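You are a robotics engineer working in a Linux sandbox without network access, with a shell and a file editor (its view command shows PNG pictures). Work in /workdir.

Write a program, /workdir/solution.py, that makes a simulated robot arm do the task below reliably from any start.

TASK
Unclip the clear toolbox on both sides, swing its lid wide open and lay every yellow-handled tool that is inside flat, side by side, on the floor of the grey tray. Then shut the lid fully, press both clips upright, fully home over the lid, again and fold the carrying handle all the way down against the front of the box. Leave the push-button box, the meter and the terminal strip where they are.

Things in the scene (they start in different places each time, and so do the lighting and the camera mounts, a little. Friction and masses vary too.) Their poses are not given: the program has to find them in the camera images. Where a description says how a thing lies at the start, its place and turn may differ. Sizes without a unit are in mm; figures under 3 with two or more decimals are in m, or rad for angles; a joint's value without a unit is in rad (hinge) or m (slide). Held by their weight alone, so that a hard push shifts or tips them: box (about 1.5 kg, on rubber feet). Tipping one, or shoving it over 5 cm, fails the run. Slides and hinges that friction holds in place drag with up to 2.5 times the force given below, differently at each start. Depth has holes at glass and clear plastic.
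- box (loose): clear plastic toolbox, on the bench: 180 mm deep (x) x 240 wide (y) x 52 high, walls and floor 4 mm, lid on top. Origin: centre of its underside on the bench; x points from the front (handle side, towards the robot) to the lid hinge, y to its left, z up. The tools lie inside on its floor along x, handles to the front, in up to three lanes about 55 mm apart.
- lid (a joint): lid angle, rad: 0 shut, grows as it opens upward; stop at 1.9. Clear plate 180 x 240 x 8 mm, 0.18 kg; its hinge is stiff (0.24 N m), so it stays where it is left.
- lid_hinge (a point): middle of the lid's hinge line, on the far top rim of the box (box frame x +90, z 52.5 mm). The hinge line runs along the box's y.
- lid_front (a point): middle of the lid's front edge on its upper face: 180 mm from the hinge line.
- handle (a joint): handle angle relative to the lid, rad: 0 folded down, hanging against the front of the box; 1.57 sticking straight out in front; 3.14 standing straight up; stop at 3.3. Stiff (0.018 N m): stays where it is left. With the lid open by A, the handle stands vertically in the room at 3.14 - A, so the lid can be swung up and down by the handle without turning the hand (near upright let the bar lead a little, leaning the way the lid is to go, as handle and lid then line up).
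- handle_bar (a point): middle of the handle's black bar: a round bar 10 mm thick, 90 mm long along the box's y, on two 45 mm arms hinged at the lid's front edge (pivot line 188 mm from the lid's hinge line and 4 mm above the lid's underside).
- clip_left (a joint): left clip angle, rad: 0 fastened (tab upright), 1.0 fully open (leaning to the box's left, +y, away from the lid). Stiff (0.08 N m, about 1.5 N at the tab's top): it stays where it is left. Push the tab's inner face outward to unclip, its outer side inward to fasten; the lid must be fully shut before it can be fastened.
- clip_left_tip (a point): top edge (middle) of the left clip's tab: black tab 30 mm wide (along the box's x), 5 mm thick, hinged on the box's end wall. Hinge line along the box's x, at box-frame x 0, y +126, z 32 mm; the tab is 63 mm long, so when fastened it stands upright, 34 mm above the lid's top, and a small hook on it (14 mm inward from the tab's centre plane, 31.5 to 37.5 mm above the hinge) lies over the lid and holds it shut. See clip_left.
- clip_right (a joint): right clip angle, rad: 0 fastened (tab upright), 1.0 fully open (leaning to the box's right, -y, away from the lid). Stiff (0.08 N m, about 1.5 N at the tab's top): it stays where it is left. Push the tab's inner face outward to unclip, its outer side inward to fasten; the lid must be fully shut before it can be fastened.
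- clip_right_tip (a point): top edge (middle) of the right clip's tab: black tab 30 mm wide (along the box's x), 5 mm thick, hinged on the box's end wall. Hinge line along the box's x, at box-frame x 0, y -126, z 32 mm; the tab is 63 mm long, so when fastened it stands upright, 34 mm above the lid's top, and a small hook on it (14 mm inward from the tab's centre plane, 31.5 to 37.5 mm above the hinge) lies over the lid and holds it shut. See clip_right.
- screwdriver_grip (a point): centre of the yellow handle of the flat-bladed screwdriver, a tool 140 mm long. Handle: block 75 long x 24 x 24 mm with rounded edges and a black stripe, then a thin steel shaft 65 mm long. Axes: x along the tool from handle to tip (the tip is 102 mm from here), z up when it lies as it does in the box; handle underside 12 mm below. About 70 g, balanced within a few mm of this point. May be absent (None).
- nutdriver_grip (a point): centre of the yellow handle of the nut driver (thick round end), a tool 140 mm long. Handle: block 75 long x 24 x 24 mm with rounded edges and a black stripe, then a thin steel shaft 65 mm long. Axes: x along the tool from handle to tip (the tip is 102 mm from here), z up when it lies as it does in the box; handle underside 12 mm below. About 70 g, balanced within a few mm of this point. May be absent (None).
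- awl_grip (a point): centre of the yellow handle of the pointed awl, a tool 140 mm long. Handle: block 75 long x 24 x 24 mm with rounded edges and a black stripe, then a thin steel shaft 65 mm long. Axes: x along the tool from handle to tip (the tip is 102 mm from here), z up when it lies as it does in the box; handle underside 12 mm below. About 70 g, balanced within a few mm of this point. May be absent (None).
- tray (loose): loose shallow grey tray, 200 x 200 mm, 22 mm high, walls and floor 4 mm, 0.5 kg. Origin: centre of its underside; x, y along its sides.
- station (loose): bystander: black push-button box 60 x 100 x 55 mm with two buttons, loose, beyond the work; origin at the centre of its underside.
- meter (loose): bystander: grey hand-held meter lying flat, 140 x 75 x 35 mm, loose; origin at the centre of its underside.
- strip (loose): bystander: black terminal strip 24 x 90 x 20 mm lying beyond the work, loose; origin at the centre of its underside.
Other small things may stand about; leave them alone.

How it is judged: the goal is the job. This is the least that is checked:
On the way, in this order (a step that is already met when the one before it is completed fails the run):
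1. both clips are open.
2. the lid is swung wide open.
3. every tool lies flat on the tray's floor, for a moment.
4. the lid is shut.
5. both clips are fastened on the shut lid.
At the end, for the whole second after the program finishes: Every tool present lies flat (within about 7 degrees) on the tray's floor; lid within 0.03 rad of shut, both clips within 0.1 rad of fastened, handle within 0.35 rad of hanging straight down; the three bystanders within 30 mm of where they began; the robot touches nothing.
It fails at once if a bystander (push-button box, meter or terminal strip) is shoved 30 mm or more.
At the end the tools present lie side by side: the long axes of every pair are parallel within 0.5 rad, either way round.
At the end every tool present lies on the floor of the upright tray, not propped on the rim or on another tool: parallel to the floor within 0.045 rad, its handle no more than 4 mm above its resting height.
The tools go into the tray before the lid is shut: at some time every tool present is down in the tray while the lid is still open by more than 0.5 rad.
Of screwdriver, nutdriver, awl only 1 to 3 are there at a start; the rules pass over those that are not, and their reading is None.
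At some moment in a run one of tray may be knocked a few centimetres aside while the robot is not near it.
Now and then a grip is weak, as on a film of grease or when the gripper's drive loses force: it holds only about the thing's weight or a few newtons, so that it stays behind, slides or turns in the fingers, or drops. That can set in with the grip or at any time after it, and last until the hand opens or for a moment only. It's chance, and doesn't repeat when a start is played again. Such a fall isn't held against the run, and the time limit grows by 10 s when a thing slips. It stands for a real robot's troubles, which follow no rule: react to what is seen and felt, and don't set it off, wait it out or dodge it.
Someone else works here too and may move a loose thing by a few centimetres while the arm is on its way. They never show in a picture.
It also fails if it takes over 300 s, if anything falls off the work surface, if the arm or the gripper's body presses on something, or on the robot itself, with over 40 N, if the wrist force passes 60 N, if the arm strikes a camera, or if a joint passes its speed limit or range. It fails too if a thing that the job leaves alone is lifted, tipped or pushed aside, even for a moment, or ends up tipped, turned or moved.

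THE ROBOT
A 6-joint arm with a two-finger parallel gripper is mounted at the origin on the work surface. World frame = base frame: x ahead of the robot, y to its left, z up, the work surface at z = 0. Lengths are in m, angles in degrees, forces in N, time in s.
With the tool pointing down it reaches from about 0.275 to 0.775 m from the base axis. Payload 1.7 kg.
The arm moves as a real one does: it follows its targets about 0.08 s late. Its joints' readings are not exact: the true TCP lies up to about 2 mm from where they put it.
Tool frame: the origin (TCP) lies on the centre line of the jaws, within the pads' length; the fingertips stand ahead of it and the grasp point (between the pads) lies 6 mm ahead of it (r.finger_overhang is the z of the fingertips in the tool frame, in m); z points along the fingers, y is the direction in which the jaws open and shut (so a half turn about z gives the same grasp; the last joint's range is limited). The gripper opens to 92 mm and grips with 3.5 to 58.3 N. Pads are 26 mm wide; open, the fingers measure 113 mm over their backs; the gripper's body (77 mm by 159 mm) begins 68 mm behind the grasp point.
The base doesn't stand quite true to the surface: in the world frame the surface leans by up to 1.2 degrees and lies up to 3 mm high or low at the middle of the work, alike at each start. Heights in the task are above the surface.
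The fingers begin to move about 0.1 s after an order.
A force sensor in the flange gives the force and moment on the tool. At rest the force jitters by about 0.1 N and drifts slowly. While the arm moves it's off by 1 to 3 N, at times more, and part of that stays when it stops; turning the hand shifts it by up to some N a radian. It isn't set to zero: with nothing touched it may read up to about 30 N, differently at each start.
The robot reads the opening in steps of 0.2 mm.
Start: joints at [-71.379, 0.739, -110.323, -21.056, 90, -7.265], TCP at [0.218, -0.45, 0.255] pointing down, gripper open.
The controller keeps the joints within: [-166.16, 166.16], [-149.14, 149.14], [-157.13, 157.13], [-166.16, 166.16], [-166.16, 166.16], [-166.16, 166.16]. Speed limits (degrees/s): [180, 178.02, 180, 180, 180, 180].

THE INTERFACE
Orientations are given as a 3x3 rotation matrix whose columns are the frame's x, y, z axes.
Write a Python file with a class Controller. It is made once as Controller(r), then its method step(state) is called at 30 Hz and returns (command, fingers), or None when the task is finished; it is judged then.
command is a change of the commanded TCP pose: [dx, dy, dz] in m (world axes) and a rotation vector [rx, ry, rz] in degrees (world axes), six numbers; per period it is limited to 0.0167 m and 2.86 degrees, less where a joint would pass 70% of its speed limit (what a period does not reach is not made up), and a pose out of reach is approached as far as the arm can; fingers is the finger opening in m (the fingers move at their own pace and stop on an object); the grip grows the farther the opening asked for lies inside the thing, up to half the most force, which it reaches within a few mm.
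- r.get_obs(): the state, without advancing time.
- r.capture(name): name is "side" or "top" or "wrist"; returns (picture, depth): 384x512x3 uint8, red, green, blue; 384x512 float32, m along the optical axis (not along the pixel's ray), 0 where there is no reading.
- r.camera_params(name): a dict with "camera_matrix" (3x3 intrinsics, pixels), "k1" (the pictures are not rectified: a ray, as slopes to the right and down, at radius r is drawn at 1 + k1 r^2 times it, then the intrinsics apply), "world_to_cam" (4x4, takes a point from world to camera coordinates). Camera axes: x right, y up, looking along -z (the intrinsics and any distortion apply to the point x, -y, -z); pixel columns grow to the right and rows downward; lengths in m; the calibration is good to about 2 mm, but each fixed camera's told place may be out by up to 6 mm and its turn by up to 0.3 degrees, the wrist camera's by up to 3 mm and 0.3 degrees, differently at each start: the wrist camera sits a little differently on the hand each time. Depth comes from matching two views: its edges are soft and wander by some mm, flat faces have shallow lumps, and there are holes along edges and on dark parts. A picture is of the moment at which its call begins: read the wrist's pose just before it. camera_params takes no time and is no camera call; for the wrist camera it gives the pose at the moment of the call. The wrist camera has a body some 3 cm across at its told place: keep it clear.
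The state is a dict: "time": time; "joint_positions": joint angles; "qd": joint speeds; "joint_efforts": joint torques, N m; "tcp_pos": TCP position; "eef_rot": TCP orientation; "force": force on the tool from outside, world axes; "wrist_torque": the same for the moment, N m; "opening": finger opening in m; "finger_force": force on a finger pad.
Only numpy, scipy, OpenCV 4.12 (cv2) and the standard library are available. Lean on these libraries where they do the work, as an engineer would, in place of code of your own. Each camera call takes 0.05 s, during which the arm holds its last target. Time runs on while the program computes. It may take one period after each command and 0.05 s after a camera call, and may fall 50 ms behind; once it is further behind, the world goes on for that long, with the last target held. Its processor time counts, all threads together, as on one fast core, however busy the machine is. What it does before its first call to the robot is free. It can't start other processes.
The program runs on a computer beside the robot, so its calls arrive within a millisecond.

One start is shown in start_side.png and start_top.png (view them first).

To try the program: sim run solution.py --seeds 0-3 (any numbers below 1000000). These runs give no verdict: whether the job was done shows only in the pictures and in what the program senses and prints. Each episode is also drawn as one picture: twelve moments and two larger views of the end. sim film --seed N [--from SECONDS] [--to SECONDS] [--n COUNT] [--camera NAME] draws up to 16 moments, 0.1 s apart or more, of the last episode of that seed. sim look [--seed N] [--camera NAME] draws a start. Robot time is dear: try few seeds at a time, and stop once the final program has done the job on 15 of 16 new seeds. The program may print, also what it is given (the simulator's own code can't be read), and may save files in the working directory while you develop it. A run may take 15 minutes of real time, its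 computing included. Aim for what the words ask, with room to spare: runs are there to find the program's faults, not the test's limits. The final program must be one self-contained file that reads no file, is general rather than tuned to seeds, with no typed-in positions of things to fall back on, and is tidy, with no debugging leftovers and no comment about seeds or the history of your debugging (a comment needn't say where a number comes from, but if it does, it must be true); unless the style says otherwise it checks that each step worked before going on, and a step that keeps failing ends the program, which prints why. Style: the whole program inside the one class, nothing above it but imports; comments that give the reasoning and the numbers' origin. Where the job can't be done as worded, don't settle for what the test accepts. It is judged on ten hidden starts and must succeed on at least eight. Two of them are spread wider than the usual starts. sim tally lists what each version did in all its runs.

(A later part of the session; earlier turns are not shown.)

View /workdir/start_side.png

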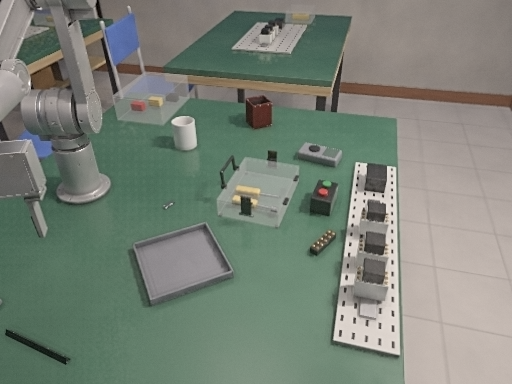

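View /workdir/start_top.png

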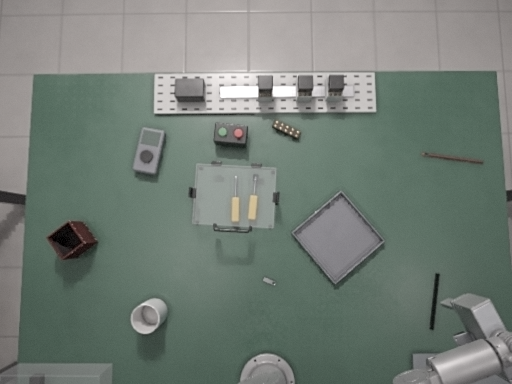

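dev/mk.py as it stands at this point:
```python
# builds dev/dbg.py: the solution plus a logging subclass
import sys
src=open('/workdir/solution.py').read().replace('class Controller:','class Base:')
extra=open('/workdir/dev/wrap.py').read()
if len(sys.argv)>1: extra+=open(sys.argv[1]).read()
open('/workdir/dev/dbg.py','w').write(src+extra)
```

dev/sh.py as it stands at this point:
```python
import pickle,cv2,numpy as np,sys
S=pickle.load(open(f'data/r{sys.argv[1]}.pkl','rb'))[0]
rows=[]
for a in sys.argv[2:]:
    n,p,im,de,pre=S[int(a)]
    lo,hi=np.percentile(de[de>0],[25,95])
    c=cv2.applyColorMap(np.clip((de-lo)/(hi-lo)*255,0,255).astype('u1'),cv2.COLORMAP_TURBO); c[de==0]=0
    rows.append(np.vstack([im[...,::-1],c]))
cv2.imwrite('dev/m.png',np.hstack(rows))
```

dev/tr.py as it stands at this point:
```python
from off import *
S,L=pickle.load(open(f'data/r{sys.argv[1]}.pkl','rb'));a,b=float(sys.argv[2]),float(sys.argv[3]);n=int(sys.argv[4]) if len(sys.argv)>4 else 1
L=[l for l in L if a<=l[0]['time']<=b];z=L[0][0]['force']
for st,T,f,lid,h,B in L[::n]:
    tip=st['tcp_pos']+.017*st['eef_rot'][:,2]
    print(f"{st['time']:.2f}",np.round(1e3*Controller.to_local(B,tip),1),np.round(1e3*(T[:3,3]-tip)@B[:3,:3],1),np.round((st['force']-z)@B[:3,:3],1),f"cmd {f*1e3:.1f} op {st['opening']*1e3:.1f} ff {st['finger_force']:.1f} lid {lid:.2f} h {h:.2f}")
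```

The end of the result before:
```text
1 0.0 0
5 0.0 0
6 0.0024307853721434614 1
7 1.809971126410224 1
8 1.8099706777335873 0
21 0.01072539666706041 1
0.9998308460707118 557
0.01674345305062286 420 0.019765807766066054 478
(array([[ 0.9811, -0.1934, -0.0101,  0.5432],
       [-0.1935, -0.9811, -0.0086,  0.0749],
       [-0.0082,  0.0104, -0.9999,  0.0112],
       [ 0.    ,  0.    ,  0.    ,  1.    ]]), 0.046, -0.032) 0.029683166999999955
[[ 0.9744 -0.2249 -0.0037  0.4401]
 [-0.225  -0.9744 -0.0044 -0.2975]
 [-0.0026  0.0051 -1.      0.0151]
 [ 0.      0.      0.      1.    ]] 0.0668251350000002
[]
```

```bash
cd /workdir; cat > dev/inj.py <<'E'

_step=Controller.step
def step(s,st):
    out=_step(s,st)
    if out is None: return out
    d=s.__dict__.setdefault('inj',{'n':0,'left':0,'done':set()})
    def fire(k):
        if k not in d['done']: d['done'].add(k); d['left']=9; d['f']=st['opening']+.008; s.P('INJECT',k)
    if s.tray is not None and d['left']==0:
        p=st['tcp_pos']; db=np.linalg.norm((p-s.box[:3,3])[:2]); dt=np.linalg.norm((p-s.tray[:3,3])[:2])
        if s.fingers==0.012 and st['opening']>.02 and p[2]>.12:
            if db>0.09 and 'a' not in d['done']: fire('a'); d['t']=st['time']
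            elif 'a' in d['done'] and st['time']>d['t']+5 and dt<0.17: fire('b')
        if s.fingers==0.0092:
            if not s.tool_count and s.lid>1.0: fire('open')
            if s.tool_count and 0.5<s.lid<1.0: fire('shut')
    if d['left']: d['left']-=1; return out[0],d['f']
    return out
Controller.step=step
E
python3 dev/mk.py dev/inj.py; cp dev/dbg.py dev/dbg_inj.py;  time sim run dev/dbg_inj.py --seeds 101,123,130 > dev/out.txt 2>&1; grep -v ' clip ' dev/out.txt
```

```text
seed 101: ran (176.58 s, 5.45 s of it while the program computed)
  peaks (forces smoothed over 0.04 s; joint_speed as a share of its limit): {'wrist_N': 13.88, 'joint_speed': 0.42}; upsets: ['tray knocked at 34.5 s']
  printed:
       0.1 #0 tray True [0.568 0.1   0.002] 23.0 0.6367
       3.3 #1 box [ 0.564  -0.2721  0.0029] -27.27 lid 0.000 fit 0.75
       3.3 scale 1.0079774655589
       3.3 #1 box [ 0.5632 -0.2718  0.0029] -27.18 lid 0.000 fit 0.87
       3.3 #2 box [ 0.5632 -0.2718  0.0001] -27.21 lid 0.000 fit 0.87
       7.2        press_lid STOP peak 13.4/9 [-0.049  -0.0002  0.0618] open 0.0005 ff 5.9
       8.1    gap 0.0014
       9.4 #3 box [ 0.5631 -0.2719  0.0016] -27.12 lid 0.000 fit 0.88
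      15.2        push_round STOP peak 10.3/7 [0.0005 0.1595 0.0635] open 0.0005 ff 4.3
      18.1 #4 box [ 0.563  -0.2717  0.0016] -27.09 lid 0.000 fit 0.92
      24.0        push_round STOP peak 10.0/7 [ 0.0007 -0.16    0.0621] open 0.0005 ff 5.4
      26.9 #5 box [ 0.5633 -0.272   0.0016] -27.10 lid 0.000 fit 0.97
      29.4 #6 box [ 0.5645 -0.2749  0.0014] -27.04 lid 0.015 fit 0.93
      29.4    handle 2.84 517
      35.5 INJECT open
      35.6        swing STOP peak 6.8/14 [0.0116 0.0003 0.2427] open 0.0151 ff 0.8
      38.4 #7 box [ 0.5632 -0.2757  0.0007] -26.90 lid 0.989 fit 0.59
      38.4    handle 2.6 812
      44.1        swing end peak 8.7/14 [ 0.1797 -0.0012  0.2399] open 0.0096 ff 15.2
      47.0 #8 box [ 0.5632 -0.2758  0.0007] -27.08 lid 1.803 fit 0.95
      47.0    handle 2.4 709
      50.5 #9 box [ 0.5632 -0.273   0.0016] -27.09 lid 1.803 fit 0.88
      50.5    tool [ 0.5589 -0.2081] -27.4 top 0.0285 slope 0.008 [ 0.9468  0.     16.    ] False
      57.1 INJECT a
      57.6        travel STOP peak 2.9/None [-0.1297  0.2113  0.1192] open 0.0146 ff 0.0
      60.5 #10 tray True [0.486  0.13   0.0011] 23.0 0.6289
      61.8 #11 tray True [0.488 0.13  0.001] 23.0 0.6352
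      61.8    tool [ 0.5517 -0.0551] 107.6 top 0.0238 slope -0.034 [0.5131 4.     0.    ] False
      64.8 #12 box [ 0.563  -0.2729  0.0016] -27.27 lid 1.803 fit 0.88
      71.5    tool [ 0.5523 -0.0583] -71.9 top 0.0242 slope 0.004 [ 0.9503  0.     16.    ] False
      78.4 INJECT b
      78.9        travel STOP peak 4.7/None [-0.2005  0.2479  0.1181] open 0.0146 ff 0.0
      81.9 #15 tray True [0.488 0.13  0.001] 23.0 0.6256
      81.9    tool [ 0.5102 -0.0235] -33.9 top 0.0236 slope -0.004 [ 0.9186  3.     16.    ] False
      84.8 #16 box [ 0.5632 -0.273   0.0016] -27.17 lid 1.803 fit 0.88
      91.3    tool [ 0.5102 -0.0253] -34.3 top 0.0243 slope 0.004 [ 0.9501  8.     16.    ] False
      98.8 #19 tray True [0.49  0.13  0.001] 23.0 0.6435
     103.7        move_tool STOP peak 9.5/3 [-0.2696  0.3013  0.0092] open 0.0239 ff 29.1
     106.3 #20 tray True [0.488 0.13  0.001] 23.0 0.6190
     106.3    tool [0.4633 0.119 ] 23.5 top 0.0282 slope -0.003 [ 0.918 16.     4.   ] True
     109.6 #21 box [ 0.5633 -0.2758  0.0007] -27.10 lid 1.803 fit 0.95
     109.6    handle 2.4 741
     115.5 INJECT shut
     115.6        swing STOP peak 6.5/14 [-0.0016  0.0031  0.2348] open 0.0151 ff 0.7
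     118.4 #22 box [ 0.5638 -0.2753  0.0007] -26.68 lid 0.956 fit 0.65
     118.4    handle 2.48 825
     124.5        swing end peak 5.7/14 [-0.1374  0.0007  0.0773] open 0.0096 ff 15.2
     127.3 #23 box [ 0.5645 -0.275   0.0014] -26.61 lid 0.079 fit 0.93
     127.3    handle 1.96 442
     132.1        press_lid STOP peak 15.4/9 [-0.0499  0.0003  0.0607] open 0.0005 ff 6.3
     133.0    gap 0.0002
     134.3 #24 box [ 0.5625 -0.2719  0.0016] -26.54 lid 0.079 fit 0.45
     141.5        push_round STOP peak 7.7/7 [-0.0008  0.1387  0.0857] open 0.0005 ff 3.3
     144.3 #25 box [ 0.5669 -0.2728  0.0015] -26.92 lid 0.079 fit 0.57
     151.5        push_round STOP peak 8.2/7 [-0.0007 -0.1382  0.0858] open 0.0005 ff 3.7
     154.3 #26 box [ 0.5627 -0.2715  0.0016] -26.71 lid 0.079 fit 0.45
     156.7 #27 box [ 0.5644 -0.2748  0.0014] -26.72 lid 0.009 fit 0.88
     156.7    handle 1.94 421
     168.0        push_handle_down STOP peak 11.1/5 [-0.1158  0.0004  0.0055] open 0.0005 ff 4.7
     172.1 #28 box [ 0.5646 -0.275   0.0014] -26.59 lid 0.012 fit 0.88
     172.1    handle -0.0 294
     174.1 #29 tray True [0.488 0.13  0.001] 23.0 0.6326
     174.1    tool [0.4629 0.1188] 23.0 top 0.0281 slope -0.002 [ 0.916 16.     4.   ] True
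    Done at 174 s with 1 tool(s) in the tray.
    saved 5
seed 123: ran (184.1 s, 5.68 s of it while the program computed)
  peaks (forces smoothed over 0.04 s; joint_speed as a share of its limit): {'wrist_N': 17.18, 'joint_speed': 0.42}; upsets: ['tray was moved 18 mm at 14.3 s', 'tray knocked at 50.5 s']
  printed:
       0.1 #0 tray True [0.56   0.152  0.0008] 38.0 0.6911
       2.6 #1 box [ 0.4724 -0.2797  0.0043] -42.04 lid 0.000 fit 0.83
       2.6 scale 1.0067327860335502
       2.6 #1 box [ 0.4717 -0.2793  0.0043] -42.12 lid 0.000 fit 0.85
       2.6 #2 box [ 0.4717 -0.2793  0.002 ] -42.12 lid 0.000 fit 0.85
       6.5        press_lid STOP peak 14.6/9 [-0.0491  0.      0.0611] open 0.0005 ff 6.2
       7.3    gap 0.0006
       8.7 #3 box [ 0.4715 -0.279   0.0025] -42.14 lid 0.000 fit 0.89
      14.4        push_round STOP peak 11.4/7 [0.0007 0.1597 0.0632] open 0.0005 ff 4.9
      17.4 #4 box [ 0.4715 -0.279   0.0025] -42.07 lid 0.000 fit 0.92
      23.2        push_round STOP peak 8.4/7 [ 0.0007 -0.1602  0.0624] open 0.0005 ff 5.1
      26.1 #5 box [ 0.4717 -0.2792  0.0026] -42.17 lid 0.000 fit 0.97
      28.6 #6 box [ 0.4707 -0.2805  0.0023] -42.12 lid 0.000 fit 0.93
      28.6    handle 2.8 495
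      34.7 INJECT open
      34.9        swing STOP peak 4.8/14 [ 0.011  -0.0001  0.2444] open 0.0151 ff 0.4
      37.6 #7 box [ 0.4703 -0.2801  0.0017] -42.22 lid 1.014 fit 0.64
      37.6    handle 2.46 826
      43.3        swing end peak 8.3/14 [0.1773 0.001  0.2405] open 0.0096 ff 15.2
      46.3 #8 box [ 0.4705 -0.2797  0.0018] -42.11 lid 1.804 fit 0.95
      46.3    handle 2.4 727
      49.8 #9 box [ 0.4714 -0.2791  0.0025] -42.12 lid 1.804 fit 0.88
      49.8    tool [ 0.4176 -0.3015] -44.9 top 0.0286 slope 0.010 [ 0.9579  0.     16.    ] False
      49.8    tool [ 0.4457 -0.2548] -39.9 top 0.0285 slope -0.004 [ 0.9459  0.     16.    ] False
      56.4 INJECT a
      57.0        travel STOP peak 3.3/None [-0.1588  0.1954  0.1201] open 0.0146 ff 0.0
      60.0 #10 tray True [ 0.608  0.108 -0.   ] 41.0 0.7045
      61.3 #11 tray True [ 0.608   0.108  -0.0003] 41.0 0.6371
      64.0 #12 box [ 0.4717 -0.2794  0.0025] -42.09 lid 1.804 fit 0.89
      64.0    tool [ 0.4174 -0.3013] -45.1 top 0.0286 slope 0.009 [ 0.947  0.    16.   ] False
      71.1 INJECT b
      71.6        travel STOP peak 4.7/None [-0.1862  0.3447  0.1195] open 0.0146 ff 0.0
      73.5 #13 tray True [ 0.608   0.108  -0.0003] 41.0 0.6299
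      73.5    tool [0.5579 0.0888] 5.2 top 0.0282 slope -0.002 [ 0.9155 16.      6.    ] True
      75.6    tool [0.557  0.0881] 5.3 top 0.0283 slope 0.002 [ 0.9184 16.      7.    ] True
      82.5 #15 tray True [ 0.608   0.108  -0.0002] 41.0 0.6572
      87.2        move_tool STOP peak 8.0/3 [-0.1864  0.3513  0.0096] open 0.0239 ff 29.1
      89.9 #16 tray True [ 0.608   0.108  -0.0002] 41.0 0.6424
      89.9    tool [0.5703 0.1071] 41.8 top 0.0282 slope -0.004 [ 0.9283 16.      4.    ] True
      92.7 #17 box [ 0.4716 -0.2791  0.0025] -42.23 lid 1.804 fit 0.88
      98.9    tool [ 0.4784 -0.0665] -3.1 top 0.0242 slope 0.006 [ 0.9295  0.     16.    ] False
     106.0 #20 tray True [ 0.608   0.108  -0.0003] 41.0 0.6521
     106.0    tool [0.5741 0.1101] 38.2 top 0.0276 slope -0.058 [ 0.8752 16.      0.    ] False
     111.1        move_tool STOP peak 6.5/3 [-0.1391  0.3448  0.0095] open 0.0239 ff 29.1
     113.8 #21 tray True [ 0.608   0.108  -0.0003] 41.0 0.6353
     113.8    tool [0.5705 0.1073] 41.7 top 0.0281 slope -0.002 [ 0.9298 16.      4.    ] True
     113.8    tool [0.6017 0.0715] 41.2 top 0.0281 slope 0.000 [ 0.9154 16.      5.    ] True
     117.0 #22 box [ 0.4705 -0.2798  0.0018] -42.11 lid 1.804 fit 0.95
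     117.0    handle 2.4 721
     122.9 INJECT shut
     123.0        swing STOP peak 6.0/14 [-0.0017 -0.0001  0.234 ] open 0.0151 ff 0.5
     125.8 #23 box [ 0.4703 -0.2801  0.0018] -42.18 lid 0.963 fit 0.65
     125.8    handle 2.48 846
     132.0        swing end peak 7.0/14 [-0.1377  0.0005  0.0769] open 0.0096 ff 15.2
     134.8 #24 box [ 0.4708 -0.2803  0.0023] -42.06 lid 0.090 fit 0.92
     134.8    handle 1.88 451
     139.5        press_lid STOP peak 21.0/9 [-0.05    0.0008  0.0606] open 0.0005 ff 8.9
     140.4    gap 0.0002
     141.8 #25 box [ 0.4759 -0.2809  0.0025] -42.46 lid 0.090 fit 0.51
     149.1        push_round STOP peak 8.4/7 [-0.001   0.1362  0.0854] open 0.0005 ff 4.2
     151.9 #26 box [ 0.4716 -0.278   0.0026] -42.19 lid 0.090 fit 0.44
     159.0        push_round STOP peak 9.1/7 [-0.0006 -0.1388  0.0856] open 0.0005 ff 3.8
     161.8 #27 box [ 0.4745 -0.2826  0.0025] -42.03 lid 0.090 fit 0.49
     164.2 #28 box [ 0.4709 -0.2801  0.0023] -42.11 lid 0.000 fit 0.89
     164.2    handle 1.9 388
     175.5        push_handle_down STOP peak 10.0/5 [-0.1151  0.0007  0.0054] open 0.0005 ff 4.1
     179.6 #29 box [ 0.4709 -0.2803  0.0023] -42.17 lid 0.004 fit 0.88
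     179.6    handle -0.0 318
     181.7 #30 tray True [ 0.608   0.108  -0.0003] 41.0 0.6308
     181.7    tool [0.5704 0.1074] 41.7 top 0.0282 slope -0.002 [ 0.9327 16.      4.    ] True
     181.7    tool [0.6013 0.0712] 41.9 top 0.0281 slope -0.002 [ 0.9149 16.      4.    ] True
    Done at 182 s with 2 tool(s) in the tray.
    saved 7
seed 130: ran (178.32 s, 5.8 s of it while the program computed)
  peaks (forces smoothed over 0.04 s; joint_speed as a share of its limit): {'wrist_N': 13.85, 'joint_speed': 0.56}; upsets: ['tray was moved 34 mm at 9.6 s', 'tray knocked at 9.6 s']
  printed:
       0.0 #0 tray True [ 0.478   0.076  -0.0003] 51.0 0.6423
       3.1 #1 box [ 0.4713 -0.2228  0.0021] -5.45 lid 0.000 fit 0.88
       3.1 scale 1.0063159942927271
       3.1 #1 box [ 0.4717 -0.223   0.0021] -5.46 lid 0.000 fit 0.89
       3.1 #2 box [ 0.4717 -0.223  -0.0001] -5.46 lid 0.000 fit 0.89
       6.7        press_lid STOP peak 16.1/9 [-0.049  -0.0007  0.0628] open 0.0005 ff 7.2
       7.6    gap 0.0023
       9.0 #3 box [ 0.4716 -0.2229  0.0023] -5.37 lid 0.000 fit 0.87
      14.5        push_round STOP peak 8.9/7 [0.0004 0.1577 0.0653] open 0.0005 ff 3.8
      17.4 #4 box [ 0.4715 -0.2232  0.0022] -5.33 lid 0.000 fit 0.91
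      23.2        push_round STOP peak 12.0/7 [ 0.0005 -0.1593  0.0627] open 0.0005 ff 5.7
      26.1 #5 box [ 0.4716 -0.2232  0.0022] -5.34 lid 0.000 fit 0.97
      28.6 #6 box [ 0.4717 -0.2188  0.0021] -5.40 lid 0.006 fit 0.90
      28.6    handle 2.96 585
      34.7 INJECT open
      34.8        swing STOP peak 6.2/14 [ 0.0106 -0.0001  0.2453] open 0.0151 ff 0.5
      37.6 #7 box [ 0.4707 -0.2194  0.0016] -5.27 lid 1.017 fit 0.59
      37.6    handle 2.4 840
      43.3        swing end peak 8.0/14 [ 0.1765 -0.0027  0.2402] open 0.0096 ff 15.2
      46.2 #8 box [ 0.471  -0.2201  0.0016] -5.50 lid 1.786 fit 0.95
      46.2    handle 2.4 743
      49.7 #9 box [ 0.4722 -0.2242  0.0023] -5.57 lid 1.786 fit 0.90
      49.7    tool [ 0.4366 -0.2173] -6.1 top 0.0285 slope 0.004 [ 0.9486  0.     16.    ] False
      49.7    tool [ 0.428  -0.2754] -4.9 top 0.0285 slope 0.005 [ 0.9457  0.     16.    ] False
      56.2 INJECT a
      56.7        travel STOP peak 2.4/None [-0.0394  0.2442  0.1197] open 0.0146 ff 0.0
      60.3 #10 tray True [0.458  0.036  0.0017] 53.0 0.5394
      62.5 #11 tray True [0.454  0.04   0.0017] 52.0 0.5211
      62.5    tool [ 0.4438 -0.0514] 121.3 top 0.0425 slope -0.416 [ 0.9206 14.      9.    ] False
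      64.3    tool [ 0.4439 -0.0536] -60.1 top 0.0440 slope 0.430 [ 0.9257 14.     16.    ] False
      69.7 INJECT b
      70.3        travel STOP peak 0.8/None [-0.0526  0.1785  0.1211] open 0.0146 ff 0.0
      72.4 #13 tray True [0.454  0.04   0.0017] 51.0 0.5658
      72.4    tool [ 0.4356 -0.029 ] 168.9 top 0.0317 slope 0.100 [ 0.9166 16.      6.    ] False
      74.3    tool [ 0.4365 -0.0306] 169.0 top 0.0317 slope 0.094 [ 0.9135 16.     14.    ] False
      78.2        move_tool end peak 3.3/6 [-0.055   0.195   0.0129] open 0.0400 ff 0.7
      81.4 #15 tray True [0.458  0.036  0.0018] 52.0 0.5007
      86.0        move_tool STOP peak 6.6/3 [-0.0413  0.2979  0.0129] open 0.0239 ff 29.1
      89.8 #16 tray True [0.454  0.04   0.0018] 51.0 0.5662
      89.8    tool [0.4583 0.0733] -127.7 top 0.0281 slope 0.001 [ 0.9111  3.     16.    ] True
      92.3 #17 box [ 0.4718 -0.2242  0.0022] -5.55 lid 1.786 fit 0.87
      92.3    tool [ 0.4284 -0.2755] -4.3 top 0.0285 slope 0.002 [ 0.9603  0.     16.    ] False
      99.9 #18 tray True [0.458  0.038  0.0016] 52.0 0.5697
      99.9    tool [0.4633 0.0739] -128.0 top 0.0283 slope 0.001 [ 0.9107  4.     16.    ] True
     105.0        move_tool STOP peak 9.6/3 [-0.0218  0.2295  0.0097] open 0.0239 ff 29.1
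     108.8 #19 tray True [0.454  0.04   0.0018] 51.0 0.5714
     108.8    tool [0.4703 0.0053] 52.2 top 0.0283 slope 0.000 [ 0.9149 16.      3.    ] True
     108.8    tool [0.4583 0.0733] -127.6 top 0.0281 slope -0.004 [ 0.9076  4.     16.    ] True
     111.6 #20 box [ 0.471  -0.2202  0.0017] -5.46 lid 1.786 fit 0.95
     111.6    handle 2.4 713
     117.4 INJECT shut
     117.6        swing STOP peak 4.9/14 [-0.0015  0.0015  0.2358] open 0.0151 ff 0.5
     120.3 #21 box [ 0.4715 -0.2203  0.0017] -5.61 lid 0.961 fit 0.65
     120.3    handle 2.44 826
     126.4        swing end peak 6.8/14 [-0.1362  0.0003  0.0784] open 0.0096 ff 15.1
     129.2 #22 box [ 0.4716 -0.2201  0.0021] -5.62 lid 0.091 fit 0.91
     129.2    handle 1.88 448
     134.1        press_lid STOP peak 15.2/9 [-0.0491  0.0001  0.0606] open 0.0005 ff 6.6
     135.0    gap 0.0001
     136.3 #23 box [ 0.4759 -0.2237  0.0022] -5.65 lid 0.091 fit 0.43
     143.2        push_round STOP peak 8.7/7 [0.0004 0.1396 0.0861] open 0.0005 ff 4.0
     146.1 #24 box [ 0.4713 -0.2238  0.0023] -5.53 lid 0.091 fit 0.44
     153.5        push_round STOP peak 8.2/7 [ 0.0001 -0.1352  0.0861] open 0.0005 ff 2.9
     156.3 #25 box [ 0.4708 -0.2239  0.0023] -5.46 lid 0.091 fit 0.42
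     158.7 #26 box [ 0.4717 -0.2199  0.0021] -5.62 lid 0.005 fit 0.88
     158.7    handle 1.86 386
     170.1        push_handle_down STOP peak 10.1/5 [-0.1131  0.0005  0.006 ] open 0.0005 ff 4.3
     174.2 #27 box [ 0.4717 -0.2196  0.0021] -5.63 lid 0.000 fit 0.87
     174.2    handle -0.0 328
     176.0 #28 tray True [0.454  0.038  0.0018] 52.0 0.6288
     176.0    tool [0.4705 0.0057] 52.3 top 0.0284 slope 0.001 [ 0.9217 16.      3.    ] True
     176.0    tool [0.458  0.0734] -127.1 top 0.0281 slope -0.004 [ 0.9153  4.     16.    ] True
    Done at 176 s with 2 tool(s) in the tray.
    saved 6
seed 101 drawn, picture: /workdir/pics/film_17_101.png
seed 123 drawn, picture: /workdir/pics/film_17_123.png
seed 130 drawn, picture: /workdir/pics/film_17_130.png
3 run

real	5m44.936s
user	0m0.053s
sys	0m0.008s
```

View /workdir/pics/film_17_130.png

```bash
cd /workdir; grep ' clip ' dev/out.txt | awk '{printf "%s:%s/%s ", $1,$4,$5} END{print ""}'; python3 dev/sh.py 6 7 11 12 18; python3 dev/tr.py 7 135.6 139.8 4; python3 dev/tr.py 7 144.5 149.3 5
```

View /workdir/dev/m.png

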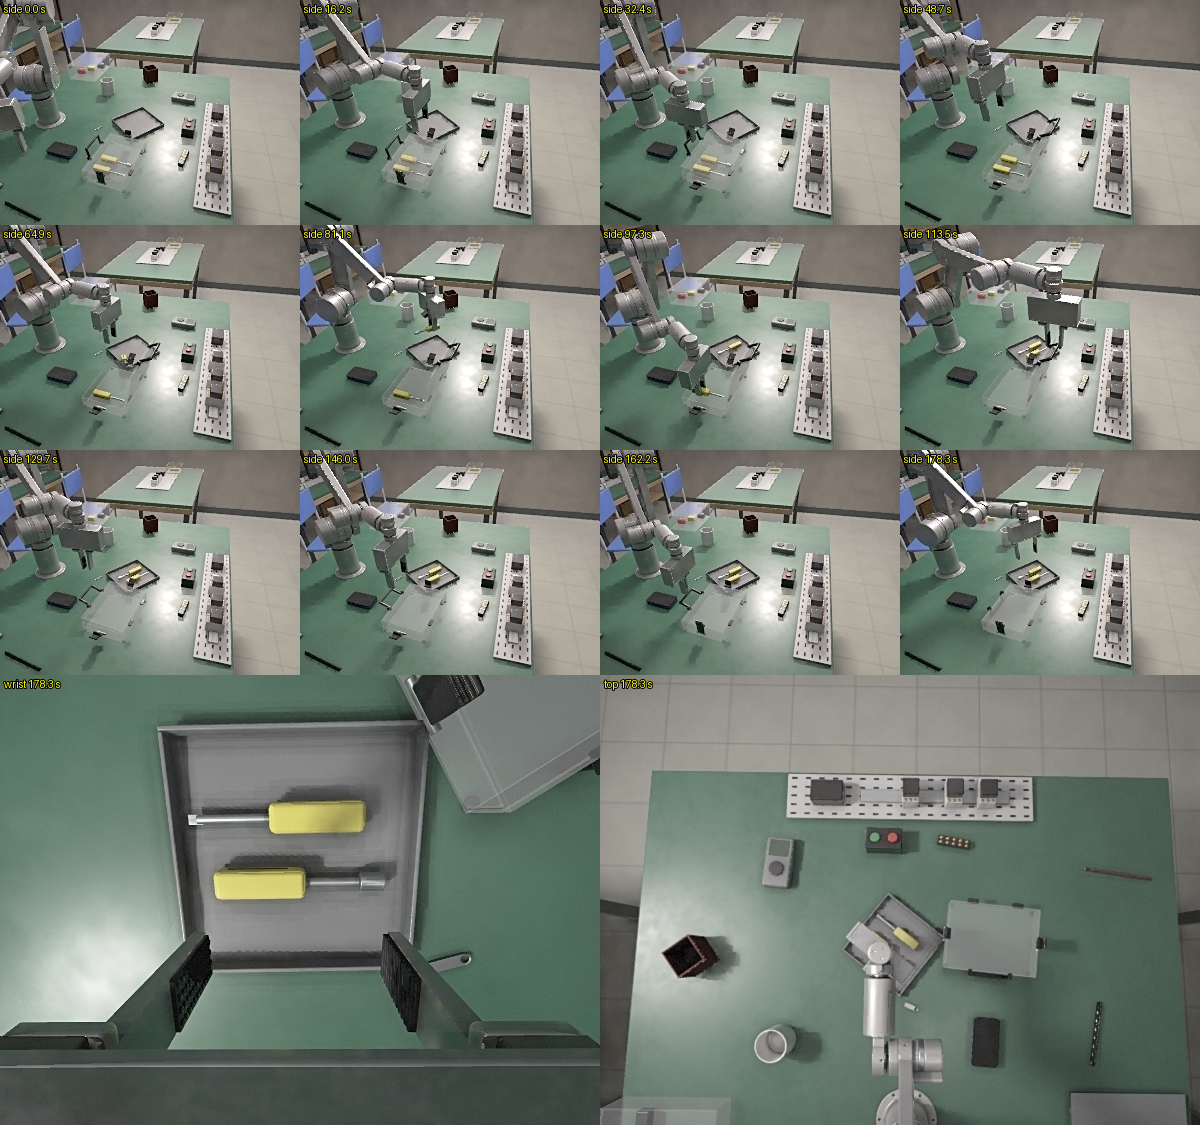

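```text
9.4:0.027/443 9.4:0.02/446 18.1:1.002/578 18.1:0.02/406 26.9:1.004/576 26.9:1.002/584 134.3:1.007/583 134.3:0.999/578 144.3:0.006/411 144.3:1.015/574 154.3:0.016/469 154.3:0.022/399 8.7:0.017/429 8.7:0.025/427 17.4:1.001/571 17.4:0.019/436 26.1:1.003/587 26.1:1.0/577 141.8:0.99/493 141.8:1.014/583 151.9:0.003/420 151.9:1.009/581 161.8:0.026/410 161.8:0.006/408 9.0:0.017/384 9.0:0.021/466 17.4:0.931/599 17.4:0.019/440 26.1:0.932/591 26.1:0.999/582 136.3:0.962/522 136.3:1.011/557 146.1:0.009/379 146.1:1.004/585 156.3:0.016/408 156.3:0.013/445 
135.62 [-96.1 -15.2 188.7] [ 8.   4.5 -5.2] [0. 0. 0.] cmd 0.0 op 0.5 ff 0.0 lid 0.09 h 1.88
135.76 [-88.4 -13.1 182.2] [ 8.   4.5 -5.3] [-0.1  1.  -0.2] cmd 0.0 op 0.5 ff 0.0 lid 0.09 h 1.88
135.89 [-80.8 -11.  175.6] [ 8.   4.5 -5.3] [-0.7  1.1  0. ] cmd 0.0 op 0.5 ff 0.0 lid 0.09 h 1.88
136.03 [-73.2  -8.8 169.1] [ 8.   4.5 -5.4] [-1.5  1.6  0.4] cmd 0.0 op 0.5 ff 0.0 lid 0.09 h 1.88
136.16 [-65.6  -6.5 162.5] [ 7.8  4.3 -5.3] [-0.5  2.2  0.9] cmd 0.0 op 0.5 ff 0.0 lid 0.09 h 1.88
136.29 [-58.3  -4.4 156.2] [ 6.1  3.7 -3.7] [-0.2  2.7  0.4] cmd 0.0 op 0.5 ff 0.0 lid 0.09 h 1.88
136.43 [-53.4  -3.  151.4] [ 3.3  3.  -0.7] [0.2 3.4 0.7] cmd 0.0 op 0.5 ff 0.0 lid 0.09 h 1.88
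136.56 [-51.6  -2.3 150. ] [1.6 2.3 0.5] [-0.6  3.2  0.1] cmd 0.0 op 0.5 ff 0.0 lid 0.09 h 1.88
136.69 [-50.9  -1.  150.6] [ 0.9  1.  -0.1] [-0.7  3.4  0.4] cmd 0.0 op 0.5 ff 0.0 lid 0.09 h 1.88
136.82 [-50.7  -0.1 150.5] [ 0.7  0.1 -0. ] [-0.9  2.9 -0.3] cmd 0.0 op 0.5 ff 0.0 lid 0.09 h 1.88
136.96 [-50.7   0.4 150.2] [ 0.7 -0.4  0.3] [-0.5  3.1  0.1] cmd 0.0 op 0.5 ff 0.0 lid 0.09 h 1.88
137.09 [-50.6   0.6 150.2] [ 0.6 -0.6 -1.8] [-0.6  3.2 -0.1] cmd 0.0 op 0.5 ff 0.0 lid 0.09 h 1.88
137.22 [-48.4   0.8 149.3] [ -1.6  -0.8 -10.8] [-0.8  3.4  0.8] cmd 0.0 op 0.5 ff 0.0 lid 0.09 h 1.88
137.36 [-49.2   0.9 137.8] [-0.8 -0.9 -9.9] [-1.   3.  -0.4] cmd 0.0 op 0.5 ff 0.0 lid 0.09 h 1.88
137.49 [-50.7   0.9 124.9] [ 0.7 -0.9 -7.7] [-0.9  2.8 -0.1] cmd 0.0 op 0.5 ff 0.0 lid 0.09 h 1.88
137.62 [-50.4   1.  114.7] [ 0.4 -1.  -8.2] [-0.6  2.9  0.2] cmd 0.0 op 0.5 ff 0.0 lid 0.09 h 1.88
137.76 [-50.5   1.1 104.1] [ 0.5 -1.1 -8.3] [-0.7  3.   0.4] cmd 0.0 op 0.5 ff 0.0 lid 0.09 h 1.88
137.89 [-50.6   1.1  93.4] [ 0.6 -1.1 -8.3] [-0.9  3.   0.2] cmd 0.0 op 0.5 ff 0.0 lid 0.09 h 1.88
138.03 [-50.6   1.3  82.8] [ 0.6 -1.3 -8.1] [-0.5  2.9  0.6] cmd 0.0 op 0.5 ff 0.0 lid 0.09 h 1.88
138.16 [-50.9   1.3  72.5] [ 0.9 -1.3 -2. ] [-1.4  2.6  1.7] cmd 0.0 op 0.5 ff 0.8 lid 0.09 h 1.88
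138.29 [-51.2   1.3  68.8] [ 1.2 -1.3  1.7] [-0.7  3.5  1.2] cmd 0.0 op 0.5 ff 0.2 lid 0.09 h 1.88
138.43 [-51.2   1.3  68.9] [ 1.2 -1.3  1.6] [-0.6  3.4  0.8] cmd 0.0 op 0.5 ff 0.0 lid 0.09 h 1.88
138.56 [-51.2   1.3  68.9] [ 1.2 -1.3  1.5] [-0.4  3.4  0.2] cmd 0.0 op 0.5 ff 0.0 lid 0.09 h 1.88
138.69 [-50.8   1.1  69.1] [ 0.8 -1.1 -0.2] [-0.6  3.4  0. ] cmd 0.0 op 0.5 ff 0.0 lid 0.09 h 1.88
138.82 [-49.7   0.9  70.1] [-0.3 -0.9 -2.8] [-0.7  2.8  0.1] cmd 0.0 op 0.5 ff 0.0 lid 0.09 h 1.88
138.96 [-49.7   0.8  68.6] [-0.3 -0.8 -2.9] [-0.8  3.1  1.8] cmd 0.0 op 0.5 ff 0.7 lid 0.09 h 1.88
139.09 [-49.9   0.8  66.1] [-0.1 -0.8 -2. ] [-0.8  3.7  1.8] cmd 0.0 op 0.5 ff 0.8 lid 0.09 h 1.88
139.22 [-50.1   0.8  64. ] [ 0.1 -0.8 -1.5] [0.1 3.1 1.6] cmd 0.0 op 0.5 ff 0.8 lid 0.09 h 1.88
139.36 [-50.2   0.8  62.2] [ 0.2 -0.8 -1.3] [0.  3.7 2. ] cmd 0.0 op 0.5 ff 0.8 lid 0.09 h 1.88
139.49 [-50.2   0.8  60.7] [0. 0. 0.] [-10.3   1.8  15.3] cmd 0.0 op 0.5 ff 7.5 lid 0.09 h 1.88
139.62 [-49.9   0.8  60.6] [-0.3 -0.   1.6] [-9.   2.5 15.4] cmd 0.0 op 0.5 ff 7.6 lid 0.09 h 1.88
139.76 [-51.2   0.7  60.9] [ 0.9 -0.  14.7] [-0.3  3.  -0.1] cmd 0.0 op 0.5 ff 0.0 lid 0.09 h 1.88
144.51 [ -0.8 200.3  88.9] [ 0.7 -1.1 -5.3] [0. 0. 0.] cmd 0.0 op 0.5 ff 0.0 lid 0.09 h 1.88
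144.68 [ -0.8 200.3  80.5] [ 0.7 -1.1 -5.1] [-0.8  0.  -0. ] cmd 0.0 op 0.5 ff 0.0 lid 0.09 h 1.88
144.84 [ -0.6 200.   72.2] [ 0.5 -0.7 -5. ] [-0.3  0.5 -0.1] cmd 0.0 op 0.5 ff 0.0 lid 0.09 h 1.88
145.01 [ -0.5 200.   63.9] [ 0.5 -0.6 -5. ] [-0.6  0.2 -0.5] cmd 0.0 op 0.5 ff 0.0 lid 0.09 h 1.88
145.18 [ -0.5 200.1  55.6] [ 0.5 -0.6 -4.3] [-0.5  0.8 -0.2] cmd 0.0 op 0.5 ff 0.0 lid 0.09 h 1.88
145.34 [ -1.  200.   49.3] [ 1.  -0.4  1.3] [ 0.3 -0.2 -0.7] cmd 0.0 op 0.5 ff 0.0 lid 0.09 h 1.88
145.51 [ -0.9 200.   49.3] [ 0.9 -0.5  1.3] [ 0.3 -0.   0. ] cmd 0.0 op 0.5 ff 0.0 lid 0.09 h 1.88
145.68 [ -0.9 200.   49.3] [ 0.9 -1.1  1.3] [-0.1  0.1 -0.2] cmd 0.0 op 0.5 ff 0.0 lid 0.09 h 1.88
145.84 [ -0.8 198.5  48.7] [ 0.8 -2.9  1.9] [ 0.1  0.  -0.1] cmd 0.0 op 0.5 ff 0.0 lid 0.09 h 1.88
146.01 [ -0.9 194.8  49.1] [ 0.9 -2.6  1.6] [-0.5  0.4 -0.4] cmd 0.0 op 0.5 ff 0.0 lid 0.09 h 1.88
146.18 [ -0.6 191.7  50.1] [ 0.6 -2.4  2.7] [-0.2 -0.  -0.2] cmd 0.0 op 0.5 ff 0.0 lid 0.09 h 1.88
146.34 [  0.1 189.3  54.4] [-0.1 -2.8  2.8] [-0.3  0.3 -0.7] cmd 0.0 op 0.5 ff 0.0 lid 0.09 h 1.88
146.51 [ -0.2 186.9  59.1] [ 0.2 -3.5  2.3] [ 0.9  3.1 -1.8] cmd 0.0 op 0.5 ff 1.5 lid 0.09 h 1.88
146.68 [ -0.2 183.7  63.2] [ 0.2 -3.7  2. ] [ 1.1  4.8 -0.5] cmd 0.0 op 0.5 ff 2.2 lid 0.09 h 1.88
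146.84 [ -0.1 180.3  67.2] [ 0.1 -3.9  1.7] [0.7 5.6 0.5] cmd 0.0 op 0.5 ff 2.6 lid 0.09 h 1.88
147.01 [ -0.1 176.6  70.8] [ 0.1 -4.1  1.4] [0.4 5.5 1.2] cmd 0.0 op 0.5 ff 2.6 lid 0.09 h 1.88
147.18 [ -0.  172.7  74.1] [ 0.  -4.3  1.1] [0.2 5.6 1.4] cmd 0.0 op 0.5 ff 2.5 lid 0.09 h 1.88
147.34 [  0.  168.5  77. ] [-0.  -4.4  0.8] [0.5 5.2 2.1] cmd 0.0 op 0.5 ff 2.5 lid 0.09 h 1.88
147.51 [  0.  164.   79.5] [-0.  -4.4  0.6] [0.5 5.1 2.6] cmd 0.0 op 0.5 ff 2.4 lid 0.09 h 1.88
147.68 [ -0.3 158.9  80.9] [ 0.3 -3.8  1.2] [0.3 4.4 2.1] cmd 0.0 op 0.5 ff 2.0 lid 0.09 h 1.88
147.84 [ -0.5 154.   82.3] [ 0.5 -3.6  1.4] [0.5 3.6 2.2] cmd 0.0 op 0.5 ff 1.8 lid 0.09 h 1.88
148.01 [ -0.5 149.1  83.7] [ 0.5 -3.   1.1] [0.6 3.5 1.2] cmd 0.0 op 0.5 ff 1.6 lid 0.09 h 1.88
148.18 [ -0.6 145.7  84.5] [ 0.6 -1.4  0.7] [1.1 3.2 0.6] cmd 0.0 op 0.5 ff 1.4 lid 0.09 h 1.88
148.34 [ -0.7 144.1  84.7] [ 0.7 -1.7  0.9] [1.1 2.9 0.2] cmd 0.0 op 0.5 ff 1.4 lid 0.09 h 1.88
148.51 [ -0.8 142.2  84.9] [ 0.8 -1.7  0.9] [1.1 3.  0.4] cmd 0.0 op 0.5 ff 1.3 lid 0.09 h 1.88
148.68 [ -0.9 140.2  85.1] [ 0.9 -1.7  0.9] [1.2 2.9 0.5] cmd 0.0 op 0.5 ff 1.3 lid 0.09 h 1.88
148.84 [ -0.9 138.4  85.2] [ 0.9 -1.7  0.7] [ 0.7  2.9 -0.2] cmd 0.0 op 0.5 ff 1.3 lid 0.09 h 1.88
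149.01 [ -0.8 136.6  85.3] [ 0.8 -1.9  0.5] [-0.2  4.2  0.1] cmd 0.0 op 0.5 ff 2.1 lid 0.09 h 1.88
149.18 [ -1.  136.3  85.4] [ 0.1  0.2 -0. ] [ 1.6  7.9 -0.9] cmd 0.0 op 0.5 ff 3.8 lid 0.09 h 1.88
```

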